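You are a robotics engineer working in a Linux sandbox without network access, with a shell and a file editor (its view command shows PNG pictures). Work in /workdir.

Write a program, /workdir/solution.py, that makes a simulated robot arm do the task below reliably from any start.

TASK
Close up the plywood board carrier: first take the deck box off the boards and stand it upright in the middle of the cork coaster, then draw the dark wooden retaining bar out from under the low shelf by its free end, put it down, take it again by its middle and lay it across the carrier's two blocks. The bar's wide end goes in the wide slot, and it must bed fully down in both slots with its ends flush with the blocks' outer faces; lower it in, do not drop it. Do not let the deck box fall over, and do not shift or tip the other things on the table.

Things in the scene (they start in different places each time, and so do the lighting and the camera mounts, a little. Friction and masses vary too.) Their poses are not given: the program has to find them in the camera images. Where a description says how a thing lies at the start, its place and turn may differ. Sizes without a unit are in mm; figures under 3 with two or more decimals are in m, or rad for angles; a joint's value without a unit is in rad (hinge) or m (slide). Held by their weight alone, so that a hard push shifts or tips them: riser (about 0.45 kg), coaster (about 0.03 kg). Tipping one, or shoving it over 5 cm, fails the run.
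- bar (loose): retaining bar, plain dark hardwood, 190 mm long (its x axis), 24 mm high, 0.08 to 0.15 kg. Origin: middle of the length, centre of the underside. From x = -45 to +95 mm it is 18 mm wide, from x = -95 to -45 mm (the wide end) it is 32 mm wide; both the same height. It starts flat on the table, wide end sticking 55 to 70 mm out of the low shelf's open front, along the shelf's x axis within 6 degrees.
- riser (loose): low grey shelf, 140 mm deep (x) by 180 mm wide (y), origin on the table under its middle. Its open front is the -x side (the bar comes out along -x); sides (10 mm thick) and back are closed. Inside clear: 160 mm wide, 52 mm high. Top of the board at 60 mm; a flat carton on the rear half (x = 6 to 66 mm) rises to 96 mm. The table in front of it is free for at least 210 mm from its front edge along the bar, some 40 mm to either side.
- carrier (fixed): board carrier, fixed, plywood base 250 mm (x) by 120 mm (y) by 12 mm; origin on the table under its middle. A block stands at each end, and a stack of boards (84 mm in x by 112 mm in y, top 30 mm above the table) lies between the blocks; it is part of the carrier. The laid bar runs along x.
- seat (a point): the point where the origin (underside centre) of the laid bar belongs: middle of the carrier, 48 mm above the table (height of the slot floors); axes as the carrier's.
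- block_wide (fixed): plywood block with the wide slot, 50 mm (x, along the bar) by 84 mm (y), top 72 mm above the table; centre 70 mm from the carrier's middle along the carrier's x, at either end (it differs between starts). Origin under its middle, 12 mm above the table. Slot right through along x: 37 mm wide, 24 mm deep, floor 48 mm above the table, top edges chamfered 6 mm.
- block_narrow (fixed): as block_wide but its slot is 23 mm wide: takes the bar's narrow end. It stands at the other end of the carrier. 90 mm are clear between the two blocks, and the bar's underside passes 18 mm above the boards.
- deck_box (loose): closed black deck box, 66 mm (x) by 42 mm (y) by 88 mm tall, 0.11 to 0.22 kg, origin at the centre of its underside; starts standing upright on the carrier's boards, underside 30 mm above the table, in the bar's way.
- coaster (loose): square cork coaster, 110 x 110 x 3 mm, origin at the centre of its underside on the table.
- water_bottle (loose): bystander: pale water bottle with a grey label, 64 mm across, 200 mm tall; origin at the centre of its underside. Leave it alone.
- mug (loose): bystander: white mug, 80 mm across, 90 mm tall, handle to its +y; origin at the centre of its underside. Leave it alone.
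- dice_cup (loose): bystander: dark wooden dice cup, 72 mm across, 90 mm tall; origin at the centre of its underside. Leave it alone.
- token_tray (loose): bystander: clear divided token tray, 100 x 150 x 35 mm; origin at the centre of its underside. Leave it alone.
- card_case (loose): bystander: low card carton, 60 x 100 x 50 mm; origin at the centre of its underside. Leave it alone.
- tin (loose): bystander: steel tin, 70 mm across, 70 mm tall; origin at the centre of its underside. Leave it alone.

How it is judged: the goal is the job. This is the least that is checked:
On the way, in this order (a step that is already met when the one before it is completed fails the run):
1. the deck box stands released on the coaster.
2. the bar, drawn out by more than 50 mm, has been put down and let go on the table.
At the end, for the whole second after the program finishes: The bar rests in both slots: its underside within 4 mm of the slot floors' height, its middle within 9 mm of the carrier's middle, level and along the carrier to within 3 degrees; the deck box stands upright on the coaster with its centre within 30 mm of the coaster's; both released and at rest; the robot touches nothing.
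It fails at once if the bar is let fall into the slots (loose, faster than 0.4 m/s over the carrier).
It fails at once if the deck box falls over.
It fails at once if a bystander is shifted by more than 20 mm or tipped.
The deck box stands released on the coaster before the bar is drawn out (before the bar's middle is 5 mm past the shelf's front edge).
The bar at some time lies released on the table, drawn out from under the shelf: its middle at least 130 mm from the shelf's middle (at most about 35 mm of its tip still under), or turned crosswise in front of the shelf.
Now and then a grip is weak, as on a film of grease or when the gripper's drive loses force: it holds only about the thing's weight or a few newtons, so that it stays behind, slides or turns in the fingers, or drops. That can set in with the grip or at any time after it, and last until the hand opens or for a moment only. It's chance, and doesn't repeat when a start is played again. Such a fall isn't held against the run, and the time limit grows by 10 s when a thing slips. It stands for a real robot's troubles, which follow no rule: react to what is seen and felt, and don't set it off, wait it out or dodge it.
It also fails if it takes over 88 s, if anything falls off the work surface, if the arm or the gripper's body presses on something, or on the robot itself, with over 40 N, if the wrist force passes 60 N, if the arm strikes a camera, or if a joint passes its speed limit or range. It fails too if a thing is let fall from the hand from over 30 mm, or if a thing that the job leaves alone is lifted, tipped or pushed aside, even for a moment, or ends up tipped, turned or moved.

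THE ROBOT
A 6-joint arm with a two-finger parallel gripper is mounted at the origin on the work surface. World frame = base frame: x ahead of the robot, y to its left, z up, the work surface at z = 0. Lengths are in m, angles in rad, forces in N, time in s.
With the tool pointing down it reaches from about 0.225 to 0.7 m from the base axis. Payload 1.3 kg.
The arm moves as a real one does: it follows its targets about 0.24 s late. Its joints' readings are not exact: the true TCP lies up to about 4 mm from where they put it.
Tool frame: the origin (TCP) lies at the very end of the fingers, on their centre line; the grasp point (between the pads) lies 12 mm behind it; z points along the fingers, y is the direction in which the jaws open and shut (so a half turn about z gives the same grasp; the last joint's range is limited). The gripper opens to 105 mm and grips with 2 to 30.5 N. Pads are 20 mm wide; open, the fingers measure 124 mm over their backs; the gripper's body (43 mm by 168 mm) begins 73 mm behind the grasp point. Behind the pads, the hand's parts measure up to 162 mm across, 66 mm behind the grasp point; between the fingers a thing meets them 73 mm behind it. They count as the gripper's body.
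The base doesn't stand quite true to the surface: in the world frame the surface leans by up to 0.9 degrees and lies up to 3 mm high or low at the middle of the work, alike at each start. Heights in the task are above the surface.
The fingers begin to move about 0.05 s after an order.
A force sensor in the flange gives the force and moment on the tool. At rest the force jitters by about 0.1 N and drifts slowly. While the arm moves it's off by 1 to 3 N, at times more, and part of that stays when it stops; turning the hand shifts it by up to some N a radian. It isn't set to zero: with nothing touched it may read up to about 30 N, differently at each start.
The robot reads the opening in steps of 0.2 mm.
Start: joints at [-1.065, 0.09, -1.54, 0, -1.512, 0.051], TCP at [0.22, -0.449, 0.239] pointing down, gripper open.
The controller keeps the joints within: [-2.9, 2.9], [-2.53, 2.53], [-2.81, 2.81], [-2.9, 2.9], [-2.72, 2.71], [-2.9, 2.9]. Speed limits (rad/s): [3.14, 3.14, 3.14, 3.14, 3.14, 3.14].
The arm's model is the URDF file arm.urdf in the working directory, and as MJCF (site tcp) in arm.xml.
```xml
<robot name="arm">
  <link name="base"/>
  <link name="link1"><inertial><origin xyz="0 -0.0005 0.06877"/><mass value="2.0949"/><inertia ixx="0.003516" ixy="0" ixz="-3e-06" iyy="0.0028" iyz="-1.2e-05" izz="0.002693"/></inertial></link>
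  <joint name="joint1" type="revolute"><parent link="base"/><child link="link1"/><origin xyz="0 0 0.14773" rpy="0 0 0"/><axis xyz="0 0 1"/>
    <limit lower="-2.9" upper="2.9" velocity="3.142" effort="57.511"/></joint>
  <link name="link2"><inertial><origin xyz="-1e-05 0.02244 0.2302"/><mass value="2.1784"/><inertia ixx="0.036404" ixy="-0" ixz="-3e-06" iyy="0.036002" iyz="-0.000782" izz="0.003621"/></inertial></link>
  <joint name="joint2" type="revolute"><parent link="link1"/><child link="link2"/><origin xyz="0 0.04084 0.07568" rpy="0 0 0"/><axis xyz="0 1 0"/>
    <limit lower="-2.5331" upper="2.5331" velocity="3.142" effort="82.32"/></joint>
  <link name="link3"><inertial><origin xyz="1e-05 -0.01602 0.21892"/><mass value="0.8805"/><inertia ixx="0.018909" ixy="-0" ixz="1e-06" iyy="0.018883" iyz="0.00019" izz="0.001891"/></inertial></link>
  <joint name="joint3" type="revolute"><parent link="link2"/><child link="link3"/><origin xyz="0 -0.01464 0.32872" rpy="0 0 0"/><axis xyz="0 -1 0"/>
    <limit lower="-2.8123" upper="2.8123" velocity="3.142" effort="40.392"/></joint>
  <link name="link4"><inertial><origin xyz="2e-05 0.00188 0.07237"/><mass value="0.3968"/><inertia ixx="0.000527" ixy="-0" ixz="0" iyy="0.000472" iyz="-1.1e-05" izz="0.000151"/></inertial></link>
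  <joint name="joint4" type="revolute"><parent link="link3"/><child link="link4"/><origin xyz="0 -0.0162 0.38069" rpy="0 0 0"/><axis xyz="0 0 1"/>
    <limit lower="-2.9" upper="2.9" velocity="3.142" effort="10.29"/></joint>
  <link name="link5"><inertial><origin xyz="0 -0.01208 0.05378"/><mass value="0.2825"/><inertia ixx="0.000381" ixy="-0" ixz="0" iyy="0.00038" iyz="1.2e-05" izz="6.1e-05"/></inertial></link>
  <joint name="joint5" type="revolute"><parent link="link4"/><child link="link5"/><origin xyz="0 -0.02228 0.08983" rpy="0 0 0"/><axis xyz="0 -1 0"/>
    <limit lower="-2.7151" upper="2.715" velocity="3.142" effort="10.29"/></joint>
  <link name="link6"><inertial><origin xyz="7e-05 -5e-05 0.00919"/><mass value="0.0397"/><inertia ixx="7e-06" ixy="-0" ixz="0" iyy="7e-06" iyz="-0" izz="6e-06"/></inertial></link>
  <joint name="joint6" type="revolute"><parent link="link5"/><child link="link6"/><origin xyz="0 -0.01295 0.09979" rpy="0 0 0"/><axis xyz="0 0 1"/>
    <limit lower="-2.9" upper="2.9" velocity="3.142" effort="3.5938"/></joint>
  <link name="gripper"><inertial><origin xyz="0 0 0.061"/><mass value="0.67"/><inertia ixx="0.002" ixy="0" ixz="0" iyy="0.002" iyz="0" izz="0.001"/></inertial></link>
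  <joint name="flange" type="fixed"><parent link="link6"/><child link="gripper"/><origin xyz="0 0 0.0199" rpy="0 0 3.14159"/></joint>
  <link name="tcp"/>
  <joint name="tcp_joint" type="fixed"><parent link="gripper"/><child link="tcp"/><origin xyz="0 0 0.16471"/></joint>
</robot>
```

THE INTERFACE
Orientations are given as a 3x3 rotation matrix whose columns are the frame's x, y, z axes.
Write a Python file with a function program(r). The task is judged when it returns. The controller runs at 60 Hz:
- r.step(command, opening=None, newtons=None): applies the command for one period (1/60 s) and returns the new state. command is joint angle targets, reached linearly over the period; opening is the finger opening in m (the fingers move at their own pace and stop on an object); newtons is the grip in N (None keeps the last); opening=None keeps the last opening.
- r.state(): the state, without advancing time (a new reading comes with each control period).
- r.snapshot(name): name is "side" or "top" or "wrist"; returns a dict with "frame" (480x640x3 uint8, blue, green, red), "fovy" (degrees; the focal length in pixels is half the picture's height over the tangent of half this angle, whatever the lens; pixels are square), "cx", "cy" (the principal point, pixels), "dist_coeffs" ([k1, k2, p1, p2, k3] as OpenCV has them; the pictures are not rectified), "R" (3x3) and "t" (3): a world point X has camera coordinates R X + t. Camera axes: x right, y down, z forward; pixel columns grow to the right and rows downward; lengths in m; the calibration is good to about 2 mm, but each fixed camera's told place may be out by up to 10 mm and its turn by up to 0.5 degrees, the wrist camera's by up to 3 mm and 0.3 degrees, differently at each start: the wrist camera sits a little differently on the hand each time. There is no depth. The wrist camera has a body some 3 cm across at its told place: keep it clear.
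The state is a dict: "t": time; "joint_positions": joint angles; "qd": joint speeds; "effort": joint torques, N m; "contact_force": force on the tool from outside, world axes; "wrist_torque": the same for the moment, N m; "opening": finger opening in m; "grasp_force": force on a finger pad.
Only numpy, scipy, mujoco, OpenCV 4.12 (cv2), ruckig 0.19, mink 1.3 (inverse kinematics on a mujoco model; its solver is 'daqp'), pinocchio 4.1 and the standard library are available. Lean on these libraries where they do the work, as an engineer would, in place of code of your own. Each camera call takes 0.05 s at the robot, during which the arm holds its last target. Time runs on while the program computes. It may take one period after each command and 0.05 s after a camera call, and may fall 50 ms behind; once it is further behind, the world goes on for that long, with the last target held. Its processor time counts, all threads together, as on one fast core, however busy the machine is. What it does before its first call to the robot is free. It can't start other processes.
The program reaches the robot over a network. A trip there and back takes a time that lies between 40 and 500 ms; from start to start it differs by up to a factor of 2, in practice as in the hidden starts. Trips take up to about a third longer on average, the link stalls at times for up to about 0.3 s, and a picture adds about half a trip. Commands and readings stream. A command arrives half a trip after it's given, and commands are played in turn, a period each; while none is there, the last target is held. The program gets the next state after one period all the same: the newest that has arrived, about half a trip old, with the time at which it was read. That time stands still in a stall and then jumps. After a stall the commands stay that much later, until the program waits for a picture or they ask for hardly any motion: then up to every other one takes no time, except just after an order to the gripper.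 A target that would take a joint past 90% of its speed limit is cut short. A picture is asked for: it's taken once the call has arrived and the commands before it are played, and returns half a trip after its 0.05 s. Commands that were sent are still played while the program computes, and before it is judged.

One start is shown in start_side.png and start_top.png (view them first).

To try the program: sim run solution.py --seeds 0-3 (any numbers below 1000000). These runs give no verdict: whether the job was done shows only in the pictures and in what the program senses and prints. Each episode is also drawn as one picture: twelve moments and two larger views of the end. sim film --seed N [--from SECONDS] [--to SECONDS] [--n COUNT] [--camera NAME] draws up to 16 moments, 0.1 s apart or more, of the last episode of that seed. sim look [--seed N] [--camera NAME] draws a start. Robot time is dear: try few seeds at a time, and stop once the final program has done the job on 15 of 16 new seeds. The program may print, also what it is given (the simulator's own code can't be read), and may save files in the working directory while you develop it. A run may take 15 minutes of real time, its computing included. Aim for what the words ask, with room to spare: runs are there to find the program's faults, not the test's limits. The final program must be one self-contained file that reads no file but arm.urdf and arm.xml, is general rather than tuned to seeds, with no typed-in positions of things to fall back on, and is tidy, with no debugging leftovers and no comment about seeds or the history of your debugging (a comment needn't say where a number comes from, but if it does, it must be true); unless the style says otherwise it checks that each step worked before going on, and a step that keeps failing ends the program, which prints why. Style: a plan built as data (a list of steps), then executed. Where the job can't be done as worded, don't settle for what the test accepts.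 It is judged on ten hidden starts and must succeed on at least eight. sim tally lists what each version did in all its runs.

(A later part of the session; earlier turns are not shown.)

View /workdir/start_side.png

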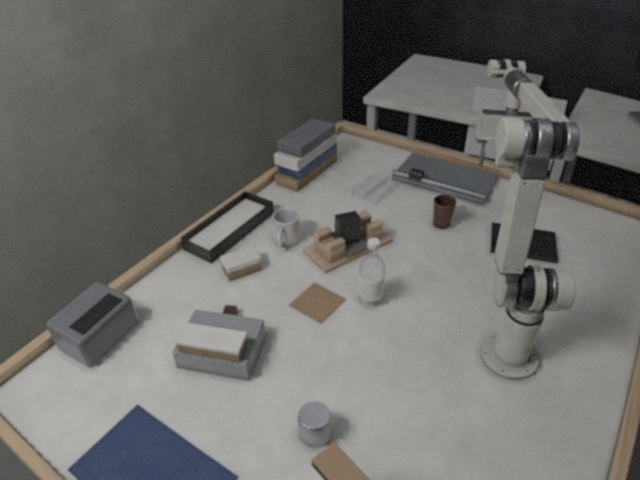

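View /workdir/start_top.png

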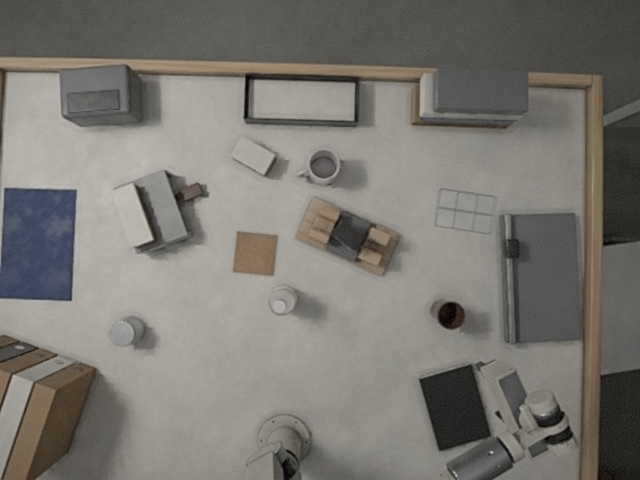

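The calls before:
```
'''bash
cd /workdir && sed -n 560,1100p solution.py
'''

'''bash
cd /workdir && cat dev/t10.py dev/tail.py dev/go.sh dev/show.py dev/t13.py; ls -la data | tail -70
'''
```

```text
                for name, T in things.items() for row in OBSTACLES[name]]
        self.x, self.y, yaw, self.length, self.width, self.rounding, self.bottom, self.top = np.float32(rows).T
        self.cos, self.sin = np.cos(yaw), np.sin(yaw)

    def sideways(self, hands, body):
        """Level distances, indexed [..., part of the body, obstacle]."""
        hands, body = np.float32(hands)[..., None, None, :], np.float32(body)[:, None]
        c, s = np.cos(hands[..., 3]), np.sin(hands[..., 3])
        dx = hands[..., 0] + c * body[..., 0] - s * body[..., 1] - self.x
        dy = hands[..., 1] + s * body[..., 0] + c * body[..., 1] - self.y
        u, v = abs(self.cos * dx + self.sin * dy) - self.length, abs(self.cos * dy - self.sin * dx) - self.width
        outside = np.sqrt(np.maximum(u, 0) ** 2 + np.maximum(v, 0) ** 2)
        return outside + np.minimum(np.maximum(u, v), 0) - self.rounding - body[..., 2]

    def gaps(self, hands, body):
        """Clearance to each obstacle. Heights are better known than places, so a gap in height counts double."""
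        z, body = np.float32(hands)[..., 2, None, None], np.float32(body)
        upright = np.maximum(z + body[:, 3:4] - self.top, self.bottom - z - body[:, 4:5])
        return np.maximum(self.sideways(hands, body), np.where(upright > 0, 2 * upright, -1)).min(-2)

    def safe_height(self, hands, body, margins=ROOMY):
        """Lowest hand height at which the body is above everything that it comes within `margins` of."""
        return np.where(self.sideways(hands, body) < margins, self.top + HEADROOM - body[:, 3:4], 0).max((-1, -2))


def crowding(gaps):
    return ((1 - np.minimum(gaps / ROOMY, 1)) ** 2 + np.maximum(2 - gaps / TIGHT, 0)).sum(-1)


def overreach(hands):
    """Zero for hand poses well within the arm's reach and the last joint's range, and steeply rising outside."""
    radius, bearing = np.hypot(hands[..., 0], hands[..., 1]), np.arctan2(hands[..., 1], hands[..., 0])
    return (np.maximum(abs(radius - 0.48) - 0.22, 0) / (20 * MM)
            + np.maximum(abs(hands[..., 3] - bearing) - 2.75, 0) / 0.02)


def polyline(corners, samples):
    """Evenly sampled hand poses along each leg of [..., corner, 4]."""
    u = np.linspace(0, 1, samples)[:, None]
    legs = corners[..., :-1, None, :] * (1 - u) + corners[..., 1:, None, :] * u
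    return legs.reshape(*corners.shape[:-2], -1, 4)


def route(space, body, start, goal, height_cost):
    """Corners of a way from start to goal: straight up, across (by one via point if that pays), straight down."""
    ends = space.gaps(np.array([start, goal]), body).min(0)
    margins = np.where(ends > TIGHT, np.minimum(ends - 2 * MM, ROOMY), ROOMY)
    step = goal - start
    aside = np.r_[-step[1], step[0], 0, 0] / max(norm(step[:2]), MM)
    vias = [start + step / 2] + [start + step * (f, f, f, turned) + offset * aside for f in (0.2, 0.5, 0.8)
                                 for offset in (-0.15, -0.1, -0.05, 0, 0.05, 0.1, 0.15) for turned in (0, f, 1)]
    ways = np.array([(start, via, goal) for via in vias])
    paths = polyline(ways, 14)
    heights = space.safe_height(paths, body, margins).max(1)
    ways[..., 2] = np.maximum(ways[..., 2], heights[:, None])
    legs = np.diff(ways, axis=1)
    cost = (np.maximum(norm(legs[..., :3], axis=2), 0.25 * abs(legs[..., 3])).sum(1) + overreach(paths).max(1)
            + height_cost * (ways[:, 0, 2] + ways[:, 2, 2]) + 0.2 * (np.arange(len(ways)) > 0))
    best = cost.argmin()
    return [*(ways[best] if best else ways[0, ::2]), goal]


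# ------------------------------------------------------------------------------------------------ the arm

class Arm:
    """Straight hand moves, the gripper, the force sensor and the cameras."""
    WIDE_OPEN = 105 * MM
    GENTLE_GRIP, FIRM_GRIP, FULL_GRIP = 8.0, 24.0, 30.0

    def __init__(self, robot):
        model = mujoco.MjModel.from_xml_path("arm.xml")
        self.ik, self.fk = mink.Configuration(model), mink.Configuration(model)
        self.task = mink.FrameTask("tcp", "site", position_cost=1.0, orientation_cost=0.3)
        self.limits = [mink.ConfigurationLimit(model)]
        self.robot, self.state = robot, robot.state()
        self.joints = np.array(self.state["joint_positions"])
        self.ik.update(self.joints)
        self.at = hand_pose(self.measured())
        self.opening = self.WIDE_OPEN
        self.held_width, self.firm, self.went_slack = None, False, False
        self.forces = deque([self.state["contact_force"]], maxlen=4)
        self.told_mount = self.true_mount = None

    def measured(self):
        self.fk.update(np.array(self.state["joint_positions"]))
        return inv(WORLD_FROM_TABLE) @ self.fk.get_transform_frame_to_world("tcp", "site").as_matrix() @ TOOL_IN_HAND

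    def force(self):
        return np.mean(self.forces, axis=0)

    def tick(self, **gripper):
        self.state = self.robot.step(self.joints, **gripper)
        self.forces.append(self.state["contact_force"])
        if self.held_width and self.state["opening"] < self.held_width - 5 * MM:
            self.held_width, self.firm = None, False
            raise Failed("it slipped out of the fingers")
        if self.firm and self.state["grasp_force"] < self.FIRM_GRIP / 2:
            self.firm, self.went_slack = False, True
            self.tick(newtons=self.FULL_GRIP)

    def command(self, hand):
        """Send one hand pose, spread over more periods if a joint would otherwise come near its speed limit."""
        self.task.set_target(mink.SE3.from_matrix(WORLD_FROM_TABLE @ pose(*hand) @ TOOL_IN_HAND))
        for _ in range(2):
            self.ik.integrate_inplace(mink.solve_ik(self.ik, [self.task], 1.0, "daqp", 1e-6, limits=self.limits), 1.0)
        self.at = np.array(hand)
        periods = int(abs(self.ik.q - self.joints).max() / (2.6 * PERIOD)) + 1
        for joints in np.linspace(self.joints, self.ik.q, periods + 1)[1:]:
            self.joints = joints
            self.tick()

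    def line(self, goal, speed=0.5, stop=lambda: False):
        """Move the target straight to the goal. Returns False if `stop` cut the move short."""
        start, step = self.at, goal - self.at
        length = max(norm(step[:3]), abs(step[3]) * speed / min(1.9, 7 * speed))
        if length < 0.05 * MM:
            return True
        request, profile = ruckig.InputParameter(1), ruckig.Trajectory(1)
        request.target_position = [length]
        request.max_velocity, request.max_acceleration, request.max_jerk = [speed], [1.5], [9.0]
        ruckig.Ruckig(1).calculate(request, profile)
        for t in np.arange(PERIOD, profile.duration + PERIOD, PERIOD):
            self.command(start + step * profile.at_time(min(t, profile.duration))[0][0] / length)
            if stop():
                return False
        return True

    def settle(self, tolerance=1 * MM, stop=lambda: False):
        """Wait until the arm has caught up with its target. Returns False if `stop` came first."""
        for _ in range(90):
            miss = inv(pose(*self.at)) @ self.measured()
            if norm(miss[:3, 3]) + 0.1 * abs(yaw_of(miss)) < tolerance:
                break
            self.tick()
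            if stop():
                return False
        return True

    def press(self, goal, speed, newtons):
        """Move to the goal unless something pushes back by `newtons`; then stay there. Returns whether it did."""
        free, ahead = self.force(), (goal - self.at)[:3] / max(norm((goal - self.at)[:3]), 1e-9)

        def touching():
            return (free - self.force()) @ ahead > newtons

        if self.line(goal, speed, touching) and self.settle(stop=touching):
            return False
        here = self.measured()
        self.command(np.r_[here[:3, 3], self.at[3] + wrap(yaw_of(here) - self.at[3])])
        return True

    def set_opening(self, opening):
        """Order the fingers to an opening, without waiting for them."""
        self.opening, self.held_width, self.firm = opening, None, False
        self.tick(opening=opening)

    def wait_for_fingers(self):
        for _ in range(120):
            if abs(self.state["opening"] - self.opening) < 2 * MM:
                return
            self.tick()
        raise Failed("the fingers do not reach their opening")

    def grip(self, width):
        """Close on a thing of the given width. From then on every period checks that it is still between the
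        fingers, and if the pad force sags, notes that in `went_slack` and squeezes harder."""
        self.tick(opening=0.0, newtons=self.FIRM_GRIP)
        recent = deque(maxlen=8)
        for _ in range(150):
            self.tick()
            recent.append(self.state["opening"])
            closed = recent[-1] < self.opening - 4 * MM and len(recent) == recent.maxlen and np.ptp(recent) < 0.3 * MM
            if closed and (self.state["grasp_force"] > 0.5 or recent[-1] < 2 * MM):
                break
        self.opening = self.state["opening"]
        if abs(self.opening - width) > 3 * MM:
            raise Failed(f"the fingers closed to {self.opening / MM:.0f} mm instead of {width / MM:.0f} mm")
        self.held_width, self.firm, self.went_slack = width, True, False

    def ease_grip(self):
        self.firm = False
        self.tick(newtons=self.GENTLE_GRIP)

    def picture(self, camera):
        view = View(self.robot.snapshot(camera))
        self.state = self.robot.state()
        return view

    def calibrate_wrist_camera(self):
        """Find how the camera really sits on the hand, from where it sees the fingers. The arm must be at rest."""
        view = self.picture("wrist")
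        self.told_mount = view.from_table = view.from_table @ self.measured()
        found = fit(view, fingers(self.state["opening"]), np.eye(4), 4 * MM, [pose(z=z * MM) for z in (-2, 0, 2)],
                    np.array([3 * MM] * 3 + [0] * 3))
        self.true_mount = self.told_mount @ trusted(found, "gripper", 0.3)

    def look(self):
        self.settle()
        view = self.picture("wrist")
        view.hand = inv(view.from_table) @ self.told_mount
        view.from_table = self.true_mount @ inv(view.hand)
        view.occluders = [(fingers(self.state["opening"]), view.hand)]
        return view


# ------------------------------------------------------------------------------------------------ the steps

class Grasp(NamedTuple):
    hand: np.ndarray    # the hand's frame in the thing's frame
    width: float        # of the thing between the pads
    opening: float      # of the fingers before they close
    cost: float         # 0 for the preferred grasp


def bar_grasps(x, width):
    """Across the bar at x, preferably with the camera over the wide end."""
    return [Grasp(pose(x, 0, 7 * MM, yaw), width, width + 22 * MM, cost) for yaw, cost in ((np.pi, 0), (0, 0.1))]


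BOX_GRASPS = [Grasp(pose(0, 0, 50 * MM, np.radians(yaw)), width * MM, (width + 26) * MM, cost)
              for yaw, width, cost in ((0, 42, 0), (180, 42, 0), (90, 66, 0.3), (270, 66, 0.3))]
END_GRASPS = bar_grasps(-76 * MM, 32 * MM)
MIDDLE_GRASPS = bar_grasps(-10 * MM, 18 * MM)      # toward the wide end, where the bar balances
DRAW_LIFT = 3 * MM
TRIAL_LIFT = 15 * MM


class Job:
    """What is known about the table, and the steps. A step raises Failed when its check does not hold."""

    def __init__(self, robot):
        self.arm = Arm(robot)
        self.things = {}
        self.load = self.in_hand = self.grasp = self.draw_path = None
        self.extra_height = 0.0

    # ---- helpers

    def space(self, *without):
        return Space({name: T for name, T in self.things.items() if name not in (self.load, *without)})

    def occluders(self, *names):
        return [(SHAPES[name], self.things[name]) for name in names]

    def body(self):
        hand = hand_body(self.arm.opening)
        return np.vstack([hand, load_body(self.load, self.in_hand)]) if self.load else hand

    def travel(self, goal):
        """Go to the goal over or around everything; a load is kept as low as it can be."""
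        for corner in route(self.space(), self.body(), self.arm.at, goal, 3.0 if self.load else 1.0):
            self.arm.line(corner, 0.4 if self.load else 0.5)

    def hover(self, hand, z):
        """Go over a hand pose, at height z or as much higher as is safe."""
        self.travel(raised(hand, max(z + self.extra_height, self.space().safe_height(hand, self.body(), 10 * MM))))

    def view_from(self, T, z):
        """Look down on a frame from hand height z, facing whichever way along its x axis is the lesser turn."""
        hands = np.array([hand_pose(T @ turn) for turn in turns(0, 360, 180)])
        hands[:, :2] *= np.clip(norm(T[:2, 3]), 0.28, 0.66) / norm(T[:2, 3])
        self.hover(hands[(overreach(hands) + abs(hands[:, 3] - self.arm.at[3])).argmin()], z)
        return self.arm.look()

    def grasp_costs(self, name, grasps, T):
        """The hand poses of the grasps on a thing at T, with their costs and clearances."""
        hands = np.array([hand_pose(T @ grasp.hand) for grasp in grasps])
        gaps = np.array([self.space(name).gaps(hand, hand_body(grasp.opening)) for hand, grasp in zip(hands, grasps)])
        return hands, crowding(gaps) + overreach(hands) + [grasp.cost for grasp in grasps], gaps.min(1)

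    def take(self, name, grasp):
        hands, _, gaps = self.grasp_costs(name, [grasp], self.things[name])
        if gaps[0] < TIGHT:
            raise Failed(f"there is no room for the hand at the {name}")
        self.grasp = grasp
        self.arm.set_opening(grasp.opening)
        if norm((hands[0] - self.arm.at)[[0, 1, 3]] * (1, 1, 0.1)) > 8 * MM:
            self.hover(hands[0], hands[0][2] + 0.06)
        self.arm.line(raised(hands[0], self.things[name][2, 3] + SHAPES[name].high[:, 2].max() + 8 * MM), 0.3)
        self.arm.wait_for_fingers()
        self.arm.settle(4 * MM)
        if self.arm.press(hands[0], 0.08, 8.0):
            raise Failed(f"the fingers met something on the way down to the {name}")
        self.arm.grip(grasp.width)
        self.load, self.in_hand = name, inv(pose(*hands[0])) @ self.things[name]

    def check_load(self):
        """Measure how the load sits in the fingers now. Returns the picture, and how far the load has moved."""
        view, before = self.arm.look(), self.in_hand
        shape, expected = SHAPES[self.load], view.hand @ before
        slide = 0 if abs(before[0, 0]) > 0.7 else 1     # the load's axis that lies along the pads
        swings = [nudge(np.r_[0, 0, 0, angle * np.eye(3)[1 - slide]]) for angle in degrees(-12, 13, 4)]
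        freedom = PINCHED[[1, 0, 2, 4, 3, 5]] if slide else PINCHED
        no_end_in_view = self.load == "bar" and before[0, 0] > 0
        found = simplest_fit(refine(view, shape, expected, freedom * (0, 1, 0, 1, 0, 1) if no_end_in_view else freedom),
                             fit(view, shape, expected, 0.03, swings, freedom, axes=(slide, 2)))
        self.in_hand = inv(view.hand) @ trusted(found, self.load, 0.35)
        return view, norm(apply(self.in_hand, shape.points) - apply(before, shape.points), axis=1).max()

    def check_grip_is_firm(self):
        if self.arm.went_slack:
            raise Failed("the grip went slack")

    def try_grip(self):
        """Lift the load a little, and see that it has come along before it is carried anywhere."""
        self.arm.line(raised(self.arm.at, self.arm.at[2] + TRIAL_LIFT), 0.06)
        _, moved = self.check_load()
        self.check_grip_is_firm()
        if moved > 9 * MM:
            raise Failed(f"the {self.load} has moved {moved / MM:.0f} mm in the fingers")

    def set_down(self, hand):
        """Lower the load until it is felt to rest, which it should at the given hand pose, and let go.
        The grip is eased for the last stretch, so that the load can bed down and cannot be pressed hard."""
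        self.arm.line(raised(hand, self.arm.at[2]), 0.1)
        self.arm.ease_grip()
        near = raised(hand, min(hand[2] + 4 * MM, self.arm.at[2]))
        if not self.arm.press(near, 0.07, 5.0):
            self.arm.press(raised(hand, max(hand[2] - 8 * MM, 1 * MM)), 0.01, 3.0)
        self.let_go()

    def let_go(self):
        if self.load:
            self.things[self.load] = pose(*hand_pose(self.arm.measured() @ self.in_hand))
        self.load = None
        self.arm.set_opening(self.grasp.opening)
        self.arm.wait_for_fingers()

    def back_off(self):
        """After a failure: lower whatever is still held onto what is under it, and take the hand up.
        The next pictures are taken from a different height, in case the viewpoint was to blame."""
        self.extra_height = (self.extra_height + 0.015) % 0.04
        if self.load and self.arm.held_width:
            self.arm.settle()
            self.arm.ease_grip()
            self.arm.press(raised(self.arm.at, max(self.arm.at[2] - 0.05, 2 * MM)), 0.02, 3.0)
        if self.grasp:
            self.let_go()
        self.arm.line(raised(self.arm.at, max(self.arm.at[2], 0.16)), 0.3)

    # ---- mapping

    def survey(self):
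        self.arm.calibrate_wrist_camera()
        self.things = Survey(self.arm.picture("top"), self.arm.picture("side")).poses

    def measure_coaster(self):
        """Measure the coaster, and move the whole map by the error that this shows in it."""
        rough = self.things["coaster"]
        view = self.view_from(pose(*rough[:2, 3], yaw=np.pi / 2), 0.22)
        exact = trusted(fit(view, COASTER, rough, 0.028, turns(-4, 5, 2), RESTING), "coaster")
        self.things = {name: pose(*(exact - rough)[:2, 3]) @ T for name, T in self.things.items()}
        self.things["coaster"] = exact

    def measure_carrier(self):
        """Measure the carrier, tell its wide block from the narrow one, and find the deck box on the boards."""
        rough = self.things["carrier"]
        view = self.view_from(rough, 0.21)
        carrier = best_fit(fit(view, CARRIER, rough @ turn, 0.018, turns(-6, 7, 2), RESTING)
                           for turn in turns(0, 360, 180)).pose
        box = fit(view, DECK_BOX, carrier @ ON_BOARDS, 0.027, turns(0, 180, 3), SLIDING, [(CARRIER, carrier)])
        self.things["deck_box"] = trusted(box, "deck box")
        ways = [refine(view, CARRIER, carrier @ turn, RESTING, self.occluders("deck_box"))
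                for turn in turns(0, 360, 180)]
        self.things["carrier"] = trusted(best_fit(ways), "carrier")

    # ---- the deck box

    def coaster_places(self, grasp):
        """Hand poses that stand the deck box in the middle of the coaster, at any turn, and their costs:
        the hand needs room there, and the box must leave it room at the bar's end afterwards."""
        boxes = [pose(*(self.things["coaster"] @ ON_COASTER)[:3, 3]) @ turn for turn in turns(0, 360, 10)]
        hands = np.array([hand_pose(box @ grasp.hand) for box in boxes])
        now = self.space("deck_box", "coaster").gaps(hands, hand_body(grasp.opening))
        at_bar = hand_pose(self.things["bar"] @ END_GRASPS[0].hand)
        later = np.array([Space({"deck_box": box}).gaps(at_bar, PALM) for box in boxes])
        return hands, crowding(now) + crowding(later) / 2 + overreach(hands)

    def find_deck_box(self):
        """Find the deck box, standing on the boards or at table level, around where it was last known to be."""
        self.arm.set_opening(Arm.WIDE_OPEN)
        last = self.things["deck_box"]
        view = self.view_from(last, 0.22)
        boards, table = (self.things["carrier"] @ ON_BOARDS)[2, 3], self.things["coaster"][2, 3]
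        guesses = [pose(*last[:2, 3], boards), pose(*last[:2, 3], table), spot_deck_box(view, last[:2, 3], table)]
        found = best_fit(fit(view, DECK_BOX, guess, 0.025, turns(0, 180, 3), RESTING, self.occluders("carrier"))
                         for guess in guesses)
        self.things["deck_box"] = trusted(found, "upright deck box", 0.5)

    def take_deck_box(self):
        hands, costs, _ = self.grasp_costs("deck_box", BOX_GRASPS, self.things["deck_box"])
        for k, (hand, grasp) in enumerate(zip(hands, BOX_GRASPS)):
            places, place_costs = self.coaster_places(grasp)
            costs[k] += (place_costs + 0.05 * abs(places[:, 3] - hand[3])).min() + 0.08 * abs(hand[3] - self.arm.at[3])
        hand, grasp = hands[costs.argmin()], BOX_GRASPS[costs.argmin()]
        self.arm.set_opening(grasp.opening)
        self.hover(hand, hand[2] + 0.075)
        found = fit(self.arm.look(), DECK_BOX, self.things["deck_box"], 6 * MM, turns(-4, 5, 2), SLIDING,
                    self.occluders("carrier"))
        self.things["deck_box"] = trusted(found, "deck box", 0.35)
        self.take("deck_box", grasp)

    def stand_deck_box(self):
        places, costs = self.coaster_places(self.grasp)
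        place = places[(costs + 0.05 * abs(places[:, 3] - self.arm.at[3])).argmin()]
        if self.space("coaster").gaps(place, hand_body(self.grasp.opening)).min() < TIGHT:
            raise Failed("there is no room for the hand at the coaster")
        self.travel(raised(place, place[2] + 0.03))
        self.arm.settle(4 * MM)
        self.set_down(place)

    def check_deck_box(self):
        self.arm.line(raised(self.arm.at, 0.14), 0.3)
        standing = self.things["coaster"] @ ON_COASTER
        guess = pose(*self.things["deck_box"][:2, 3], standing[2, 3], yaw_of(self.things["deck_box"]))
        self.things["deck_box"] = trusted(fit(self.arm.look(), DECK_BOX, guess, 0.02, turns(-9, 10, 3), RESTING),
                                          "deck box")
        miss = norm((self.things["deck_box"] - standing)[:2, 3])
        if miss > 12 * MM:
            raise Failed(f"the deck box stands {miss / MM:.0f} mm from the coaster's middle")

    # ---- the bar

    def under_shelf(self):
        """How far the bar still reaches in under the shelf's board (negative when it is clear of it)."""
        shelf = Space({"shelf": self.things["shelf"]})
        return -shelf.sideways(hand_pose(self.things["bar"]), LOADS["bar"]).min()

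    def bar_is_out(self):
        return self.under_shelf() < -5 * MM

    def measure_bar(self, view, heights):
        """Fit the bar where it is expected, and wherever dark wood shows at the heights it may lie at."""
        last, others = self.things["bar"], self.occluders("shelf", "deck_box", "carrier")
        guesses = [pose(*last[:2, 3], heights[0], yaw_of(last))] + [spot_bar(view, last[:2, 3], z) for z in heights]
        swings = [pose(-0.07) @ turn @ pose(0.07) for turn in turns(-8, 9, 2)]
        level = [fit(view, BAR, guess, 0.012, swings, SLIDING, others) for guess in guesses]
        leaning = [refine(view, BAR, found.pose, LOOSE, others) for found in level] if len(heights) > 1 else []

        def best_possible(fits):
            return best_fit([Fit(last, 0.0)] + [found for found in fits if not CARRIER.holds(
                apply(inv(self.things["carrier"]) @ found.pose, BAR.points), 4 * MM).any()])

        self.things["bar"] = trusted(simplest_fit(best_possible(level), best_possible(leaning)), "bar")

    def measure_shelf_and_bar(self):
        """Look from over the bar's end or, if the bar is partly out already, from as far along it."""
        rough, drawn = self.things["shelf"], np.clip(0.12 - self.under_shelf(), 0, 0.11)
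        self.arm.set_opening(Arm.WIDE_OPEN)
        self.hover(hand_pose(self.things["bar"] @ pose(drawn) @ END_GRASPS[0].hand), 0.17)
        view = self.arm.look()
        self.things["shelf"] = trusted(fit(view, SHELF, rough, 0.015, turns(-6, 7, 1), RESTING,
                                           self.occluders("deck_box")), "shelf", 0.35)
        self.measure_bar(view, [self.things["shelf"][2, 3]])

    def plan_draw(self, grasp, effort):
        """Two straight legs that bring the bar wholly out to a place where the hand can take its middle.
        Returns (cost, least clearance, corners)."""
        bar, space, shelf = self.things["bar"], self.space("bar"), Space({"shelf": self.things["shelf"]})
        start = hand_pose(bar @ grasp.hand)
        wood = load_body("bar", inv(grasp.hand) @ pose(z=-5 * MM))
        body = np.vstack([hand_body(grasp.opening), wood])
        regrasps = [(hand_pose(inv(grasp.hand) @ g.hand), hand_body(g.opening), cost) for g, cost in
                    zip(MIDDLE_GRASPS, self.grasp_costs("bar", MIDDLE_GRASPS, self.things["carrier"] @ SEAT)[1])]

        def corners(legs):
            out, aside, turn = np.cumsum(legs.T.reshape(-1, 2, 3), axis=1).transpose(2, 0, 1)
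            moves = np.dstack([np.dstack([-out, aside]) @ bar[:2, :2].T, 0 * out, turn])
            return start + np.concatenate([0 * moves[:, :1], moves], axis=1)

        def regrasp_cost(ends, offset, hand, cost):
            ahead = np.c_[np.cos(ends[:, 3]), np.sin(ends[:, 3])]
            hands = np.c_[ends[:, :2] + offset[0] * ahead, ends[:, 2], wrap(ends[:, 3] + offset[3])]
            return crowding(space.gaps(hands, hand)) + overreach(hands) + cost

        def cost(legs):
            ways = corners(legs)
            paths, steps = polyline(ways, 10), np.diff(ways, axis=1)
            gaps = space.gaps(paths, body)
            return (crowding(gaps.min(1)) + crowding(gaps).mean(1) + overreach(paths).max(1)
                    + 0.5 * crowding(shelf.sideways(ways[:, -1], wood).min(1)[:, :1])
                    + np.min([regrasp_cost(ways[:, -1], *regrasp) for regrasp in regrasps], axis=0)
                    + (norm(steps[..., :2], axis=2) + 0.15 * abs(steps[..., 3])).sum(1) + grasp.cost)

        straight = np.array([(self.under_shelf() + 20 * MM) / 2, 0, 0] * 2).clip([0.03, 0, 0] * 2, 0.1)
        bounds = [(0.025, 0.12), (-0.12, 0.12), (-0.8, 0.8), (-0.04, 0.16), (-0.18, 0.18), (-1.0, 1.0)]
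        result = differential_evolution(cost, bounds, x0=straight, popsize=10 * effort, maxiter=60, tol=0.02,
                                        rng=effort, polish=False, vectorized=True, updating="deferred")
        way = corners(result.x)[0]
        return result.fun, space.gaps(polyline(way, 20), body).min(), way

    def take_bar_end(self):
        plans = []
        for grasp, effort in ((END_GRASPS[0], 1), (END_GRASPS[0], 3), (END_GRASPS[1], 2)):
            plans.append((*self.plan_draw(grasp, effort), grasp))
            if plans[-1][1] > ROOMY / 2 and overreach(plans[-1][2][1:]).max() < 1:
                break
        _, clearance, self.draw_path, grasp = min(plans, key=lambda plan: plan[0])
        if clearance < TIGHT:
            raise Failed("there is no clear way to draw the bar out")
        self.take("bar", grasp)

    def draw_bar(self):
        z = self.arm.at[2]
        for corner in self.draw_path:
            self.check_grip_is_firm()
            if self.arm.press(raised(corner, z + DRAW_LIFT), 0.13, 8.0):
                raise Failed("the bar caught on something")
        self.set_down(raised(self.arm.at, z))

    def choose_middle_grasp(self):
        hands, costs, _ = self.grasp_costs("bar", MIDDLE_GRASPS, self.things["bar"])
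        costs += self.grasp_costs("bar", MIDDLE_GRASPS, self.things["carrier"] @ SEAT)[1]
        return hands[costs.argmin()], MIDDLE_GRASPS[costs.argmin()]

    def check_bar_is_out(self):
        self.hover(self.choose_middle_grasp()[0], 0.13)
        self.measure_bar(self.arm.look(), [self.things["shelf"][2, 3]])
        if not self.bar_is_out():
            raise Failed("the bar is still under the shelf")

    def find_bar(self):
        self.arm.set_opening(Arm.WIDE_OPEN)
        view = self.view_from(self.things["bar"], 0.24)
        self.measure_bar(view, self.things["carrier"][2, 3] + np.array([0, 12, 30, 48, 72]) * MM)

    def take_bar_middle(self):
        self.take("bar", self.choose_middle_grasp()[1])

    def lay_bar(self):
        """Over the slots, see the bar and the carrier in one picture; line them up, and lower the bar in."""
        self.travel(hand_pose(self.things["carrier"] @ SEAT @ pose(z=0.04) @ self.grasp.hand))
        view, _ = self.check_load()
        self.things["carrier"] = trusted(fit(view, CARRIER, self.things["carrier"], 6 * MM, turns(-1, 2, 1), RESTING,
                                             [(BAR, view.hand @ self.in_hand)]), "carrier", 0.3)
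        self.set_down(hand_pose(self.things["carrier"] @ SEAT @ inv(pose(*hand_pose(self.in_hand)))))

    def check_bar_is_laid(self):
        """The bar's height is known from where it was felt to rest; its place along the slots from a picture."""
        proud = (self.things["bar"] - self.things["carrier"] @ SEAT)[2, 3]
        self.arm.line(raised(self.arm.at, 0.1), 0.2)
```

```text
import os;os.environ['OPENBLAS_NUM_THREADS']='1'
import sys;sys.path.insert(0,'.');sys.path.insert(0,'dev')
from solution import *
import pickle,glob,time
np.set_printoptions(precision=1,suppress=True,linewidth=170)
from kin import fk
def hand(w):
    p,R=fk(w['state']['joint_positions']);H=np.eye(4);H[:3,:3]=R;H[:3,3]=p;return inv(WORLD_FROM_TABLE)@H@TOOL_IN_HAND
def wview(L,k):
    v0=View(L['shots'][0]);told=v0.from_table@hand(L['shots'][0]);true=told@L['fits'][0][3]
    v=View(L['shots'][k]);v.hand=inv(v.from_table)@told;v.from_table=true@inv(v.hand);v.occluders=[(fingers(L['shots'][k]['state']['opening']),v.hand)];return v
if __name__=='__main__':
 for f in sorted(glob.glob('data/r_*.pkl')):
    L=pickle.load(open(f,'rb'));v=wview(L,4);rough=pose(*v.hand[:2,3],0,yaw_of(v.hand));t=time.process_time()
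    carrier = best_fit(fit(v, CARRIER, rough @ turn, 0.018, turns(-6, 7, 2), RESTING) for turn in turns(0, 360, 180)).pose
    t1=time.process_time()
    c=[refine(v,DECK_BOX,s,SLIDING,[(CARRIER,carrier)]) for s in search(v, DECK_BOX, carrier @ ON_BOARDS, 0.027, turns(0, 180, 3), [(CARRIER, carrier)],(0,1))]
    b=best_fit(c).pose;w=[refine(v, CARRIER, carrier @ turn, RESTING, [(DECK_BOX,b)]).support for turn in turns(0, 360, 180)]
    print(f,'%.2f %.2f'%(t1-t,time.process_time()-t1),np.round(w,2).tolist(),[(round(x.support,2),((inv(carrier)@x.pose)[:2,3]*1e3).round(1).tolist(),round(float(np.degrees(yaw_of(inv(carrier)@x.pose))))) for x in c])


# ---- development recorder
import pickle as _pk, os as _os, time as _tm, traceback as _tb
_prog=program; _LOG={'shots':[],'trace':[],'fits':[],'things':[]}
np.set_printoptions(precision=1,suppress=True,linewidth=200)
class _R:
    def __init__(s,r): s.r=r
    def state(s): return s.r.state()
    def step(s,c,**k):
        st=s.r.step(c,**k); _LOG['trace'].append((np.array(c),k,st)); return st
    def snapshot(s,n):
        d=s.r.snapshot(n); _LOG['shots'].append(dict(d,name=n,state=s.r.state())); return d
_rf=refine;_tr=trusted;_last={}
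def refine(view,shape,T,freedom,others=()):
    f=_rf(view,shape,T,freedom,others); _last[id(f)]=(f,view,shape); return f
def trusted(found,name,least=0.45):
    if id(found) in _last and _last[id(found)][0] is found:
        _,v,sh=_last[id(found)];m=~sh.hides(sh.points,apply(inv(found.pose),v.eye),-2e-4)
        _LOG['fits'].append((len(_LOG['shots'])-1,name,found.support,found.pose,v.project(apply(found.pose,sh.points[m]))))
        print('        fit',name,'%.2f'%found.support,found.pose[:3,3]*1e3,'yaw %.1f tilt %.1f'%(np.degrees(yaw_of(found.pose)),np.degrees(tilt_of(found.pose))))
    return _tr(found,name,least)
_pr=Arm.press
def _press(s,goal,speed,n):
    f=s.force();o=_pr(s,goal,speed,n)
    if o or speed<.021: print('        press',o,'z %.1f goal %.1f'%(s.at[2]*1e3,goal[2]*1e3),s.force()-f)
    return o
Arm.press=_press
_pd=Job.plan_draw
def _plan(s,*a):
    t=_tm.process_time();o=_pd(s,*a);print('        draw cost %.2f clear %.1f cpu %.2f'%(o[0],o[1]*1e3,_tm.process_time()-t),((o[2]-o[2][0])*(1e3,1e3,1e3,57.3))[1:].ravel());_LOG['things'].append(dict(s.things));return o
Job.plan_draw=_plan
_cl=Job.check_load
def _chk(s):
    o=_cl(s);print('        in hand moved %.1f'%(o[1]*1e3),s.in_hand[:3,3]*1e3,'yaw %.1f tilt %.1f'%(np.degrees(yaw_of(s.in_hand)),np.degrees(tilt_of(s.in_hand))));return o
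Job.check_load=_chk
_sv=Survey.keep
def _keep(s,name,found,*a,**k):
    print(f'{name} {found.support:.2f} {found.pose[0,3]:.2f},{found.pose[1,3]:.2f}',end='\n' if name=='tray' else '; ');return _sv(s,name,found,*a,**k)
Survey.keep=_keep
def _weak():
    n=24;ev=[];prev=False
    for c,k,s in _LOG['trace']:
        n=k.get('newtons',n);w=.3<s['grasp_force']<.7*min(n,8 if n==8 else 11)
        if w and not prev: ev.append([s['t'],s['t'],s['grasp_force']])
        if w: ev[-1][1:]=s['t'],s['grasp_force']
        prev=w
    print('WEAK',[np.round(e,1).tolist() for e in ev if e[1]-e[0]>.1])
def program(r):
    try: _prog(_R(r))
    except Exception: print(_tb.format_exc()); 
    finally:
        _weak()
        f=f'data/r_{int(_tm.time())%100000}_{_os.getpid()}.pkl';print('log',f);_pk.dump(_LOG,open(f,'wb'))
cd /workdir; cat solution.py dev/tail.py > dev/rec.py; sim run dev/rec.py --seeds $1 > data/out_$1.txt; python - data/out_$1.txt <<'P'
import sys,re
for l in open(sys.argv[1]):
    if l.strip().endswith(': done') or 'drawn, pic' in l or 'printed:' in l: continue
    m=re.match(r'\s+fit (.*?) (\d\.\d\d)',l)
    if m: print(f'[{m[1]} {m[2]}]',end=' '); continue
    print(l.strip())
P
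import sys,pickle,cv2,numpy as np
L=pickle.load(open(sys.argv[1],'rb'));ims=[]
for i,s in enumerate(L['shots']):
    im=(255*(s['frame']/255.)**.75).astype('uint8');y=36
    for k,n,q,T,uv in L['fits']:
        if k==i:
            for u in uv: cv2.circle(im,tuple(np.rint(u).astype(int)),1,(0,0,255) if n in('bar','deck box','deck_box') else (0,255,0),-1)
            cv2.putText(im,f'{n} {q:.2f}',(5,y),0,.6,(0,255,255),1);y+=18
    cv2.putText(im,f"{i} t={s['state']['t']:.1f}",(5,18),0,.6,(0,255,255),1);ims.append(im)
sel=[int(a) for a in sys.argv[2:]] or range(3,len(ims));ims=[ims[k] for k in sel]
while len(ims)%3: ims.append(ims[0]*0)
cv2.imwrite('m0.png',np.vstack([np.hstack(ims[k:k+3]) for k in range(0,len(ims),3)]))
import sys;sys.path.insert(0,'dev')
from t10 import *
Ls=[pickle.load(open(f,'rb')) for f in sorted(glob.glob('data/r_*.pkl'))]
r=[]
for L in Ls:
    for k,n,q,T,_ in L['fits']:
        if n=='deck box' and T[2,3]<.01:
            v=wview(L,k);a=refine(v,DECK_BOX,T,SLIDING);b=refine(v,DECK_BOX,T,RESTING);r.append((a.support*100,b.support*100,(b.pose-T)[2,3]*1e3,norm((b.pose-T)[:2,3])*1e3))
print(np.array(r).T)
SC=pickle.load(open('data/scenes.pkl','rb'))+[L['things'][0] for L in Ls if L['things'] and L['things'][0]['mug'][0,3]>.55]
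out=[]
def draw(things,way,grasp):
    im=np.full((420,480,3),255,'uint8');P=lambda p:(int(400-p[1]*800+20),int(640-p[0]*800+30))
    for n,T in things.items():
        for r in OBSTACLES[n]:
            if r[4]: cv2.circle(im,P(T[:2,3]),int(r[4]*800),(0,0,0))
            else: cv2.polylines(im,[np.array([P(apply(T,np.array([r[0]+a*r[2],r[1]+b*r[3],0]))) for a,b in((1,1),(1,-1),(-1,-1),(-1,1))])],True,(0,0,0))
    for h in polyline(way,4):
        H=pose(*h);B=H@inv(grasp.hand)
        cv2.polylines(im,[np.array([P(apply(B,np.array([a*.095,b*.012,0]))) for a,b in((1,1),(1,-1),(-1,-1),(-1,1))])],True,(0,0,255))
        cv2.polylines(im,[np.array([P(apply(H,np.array([a*.0215,b*.084,0]))) for a,b in((1,1),(1,-1),(-1,-1),(-1,1))])],True,(255,160,0))
    return im
rng=np.random.default_rng(0);res=[]
def outline(n):
    b=[]
    for r in OBSTACLES[n][:1]:
        b+=[(r[0]+a*r[2],r[1]+c*r[3],r[4],0,.1) for a in np.linspace(-1,1,7) for c in np.linspace(-1,1,7)]
    return np.array(b)
while len(res)<150:
    A=SC[rng.integers(len(SC))];th={'shelf':A['shelf'],'bar':A['bar']};ok=True
    for n in('coaster','carrier','bottle','tin','mug','card_case','dice_cup','tray'):
        for _ in range(20):
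            T=SC[rng.integers(len(SC))][n]
            lane=n=='coaster' or Space({n:T}).sideways(hand_pose(th['bar']),np.array([(x,0,.04,0,0) for x in np.linspace(-.08,-.2,6)])).min()>0
            if lane and Space(th).sideways(hand_pose(T),outline(n)).min()>.012: th[n]=T;break
        else: ok=False
    if not ok: continue
    j=Job.__new__(Job);j.load=None;j.things=th;th['deck_box']=th['carrier']@ON_BOARDS@pose(yaw=rng.uniform(-.5,.5))
    pick=j.grasp_costs('deck_box',BOX_GRASPS,th['deck_box'])[2].max()
    H,c=j.coaster_places(BOX_GRASPS[0]);h=H[c.argmin()];pl=j.space('deck_box','coaster').gaps(h,hand_body(.068)).min()
    th['deck_box']=pose(*h)@inv(BOX_GRASPS[0].hand)
    P=[]
    for gr,e in ((END_GRASPS[0], 1), (END_GRASPS[0], 3), (END_GRASPS[1], 2)):
        P.append((*j.plan_draw(gr,e),gr))
        if P[-1][1]>ROOMY/2: break
    b=min(P,key=lambda p:p[0])
    if len(P)>1: print([(round(p[0],2),round(p[1]*1e3,1)) for p in P]);out.append(draw(th,b[2],b[3]))
    c,g,w,gr=min(P,key=lambda p:p[0]);th['bar']=pose(*w[-1])@inv(gr.hand);hand,mg=j.choose_middle_grasp()
    res.append((pick,pl,g,-j.under_shelf(),j.grasp_costs('bar',[mg],th['bar'])[2][0],j.grasp_costs('bar',[mg],th['carrier']@SEAT)[2][0],np.hypot(w[:,0],w[:,1]).max(),mg.cost,gr.cost))
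R=np.array(res)*1e3
for k,n in enumerate('pick place draw out regrasp lay'.split()): print(n,np.sort(R[:,k])[:14])
print(np.sort(R[:,6])[-5:],(R[:,7]>0).mean(),(R[:,8]>0).mean())

while len(out)%4: out.append(out[0]*0)
cv2.imwrite('m0.png',np.vstack([np.hstack(out[k:k+4]) for k in range(0,len(out),4)][:4]))
total 349652
drwxr-xr-x 2 agent agent     4096 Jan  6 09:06 .
drwxr-xr-x 5 agent agent     4096 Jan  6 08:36 ..
-rw-r--r-- 1 agent agent     5975 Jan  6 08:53 o1.txt
-rw-r--r-- 1 agent agent     7295 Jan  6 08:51 o2.txt
-rw-r--r-- 1 agent agent    16406 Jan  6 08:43 out_1,40-44.txt
-rw-r--r-- 1 agent agent    11626 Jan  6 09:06 out_109,111,112,113.txt
-rw-r--r-- 1 agent agent  2766445 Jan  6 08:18 p0.pkl
-rw-r--r-- 1 agent agent 11216601 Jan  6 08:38 r_24694_10259.pkl
-rw-r--r-- 1 agent agent  6615355 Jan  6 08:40 r_24855_12126.pkl
-rw-r--r-- 1 agent agent 13148585 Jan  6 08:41 r_24874_12124.pkl
-rw-r--r-- 1 agent agent 13143089 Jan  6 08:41 r_24877_12125.pkl
-rw-r--r-- 1 agent agent 13043305 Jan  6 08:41 r_24877_12128.pkl
-rw-r--r-- 1 agent agent 13134325 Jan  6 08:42 r_24967_16808.pkl
-rw-r--r-- 1 agent agent 13126144 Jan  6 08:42 r_24968_16803.pkl
-rw-r--r-- 1 agent agent 13142151 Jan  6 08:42 r_24969_16804.pkl
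-rw-r--r-- 1 agent agent 17168519 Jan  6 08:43 r_24989_16805.pkl
-rw-r--r-- 1 agent agent 13110784 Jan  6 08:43 r_24996_19163.pkl
-rw-r--r-- 1 agent agent 13097953 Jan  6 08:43 r_24996_19236.pkl
-rw-r--r-- 1 agent agent 15231133 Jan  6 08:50 r_25413_24546.pkl
-rw-r--r-- 1 agent agent 15422555 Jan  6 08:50 r_25421_24547.pkl
-rw-r--r-- 1 agent agent 15296195 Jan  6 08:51 r_25468_27258.pkl
-rw-r--r-- 1 agent agent 23349640 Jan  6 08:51 r_25485_27259.pkl
-rw-r--r-- 1 agent agent 16241135 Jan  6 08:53 r_25610_30484.pkl
-rw-r--r-- 1 agent agent 16166328 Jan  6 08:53 r_25611_30485.pkl
-rw-r--r-- 1 agent agent 13100126 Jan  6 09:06 r_26370_24213.pkl
-rw-r--r-- 1 agent agent 13164714 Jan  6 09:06 r_26371_24212.pkl
-rw-r--r-- 1 agent agent 11774094 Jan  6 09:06 r_26378_24209.pkl
-rw-r--r-- 1 agent agent 15790731 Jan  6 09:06 r_26378_24211.pkl
-rw-r--r-- 1 agent agent  5786934 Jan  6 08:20 s_1900_549915.pkl
-rw-r--r-- 1 agent agent  5786934 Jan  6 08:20 s_1902_549915.pkl
-rw-r--r-- 1 agent agent  5786934 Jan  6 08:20 s_1903_549915.pkl
-rw-r--r-- 1 agent agent  5786934 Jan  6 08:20 s_1904_549915.pkl
-rw-r--r-- 1 agent agent  5786934 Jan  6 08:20 s_3019_549915.pkl
-rw-r--r-- 1 agent agent  5786934 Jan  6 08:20 s_3071_549915.pkl
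-rw-r--r-- 1 agent agent    24547 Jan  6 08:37 scenes.pkl
-rw-r--r-- 1 agent agent  2767242 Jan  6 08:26 t_8706.pkl
-rw-r--r-- 1 agent agent  2767242 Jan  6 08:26 t_8707.pkl
-rw-r--r-- 1 agent agent  2767242 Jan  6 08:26 t_8708.pkl
-rw-r--r-- 1 agent agent  2767242 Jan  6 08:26 t_8712.pkl
-rw-r--r-- 1 agent agent  2767242 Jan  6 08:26 t_9286.pkl
-rw-r--r-- 1 agent agent  2767242 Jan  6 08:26 t_9289.pkl
-rw-r--r-- 1 agent agent  2767242 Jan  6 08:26 t_9292.pkl
-rw-r--r-- 1 agent agent  2767242 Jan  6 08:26 t_9295.pkl
-rw-r--r-- 1 agent agent  2767242 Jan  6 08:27 t_9726.pkl
-rw-r--r-- 1 agent agent     7083 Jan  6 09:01 v1.txt
-rw-r--r-- 1 agent agent     7854 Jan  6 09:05 v2.txt
```

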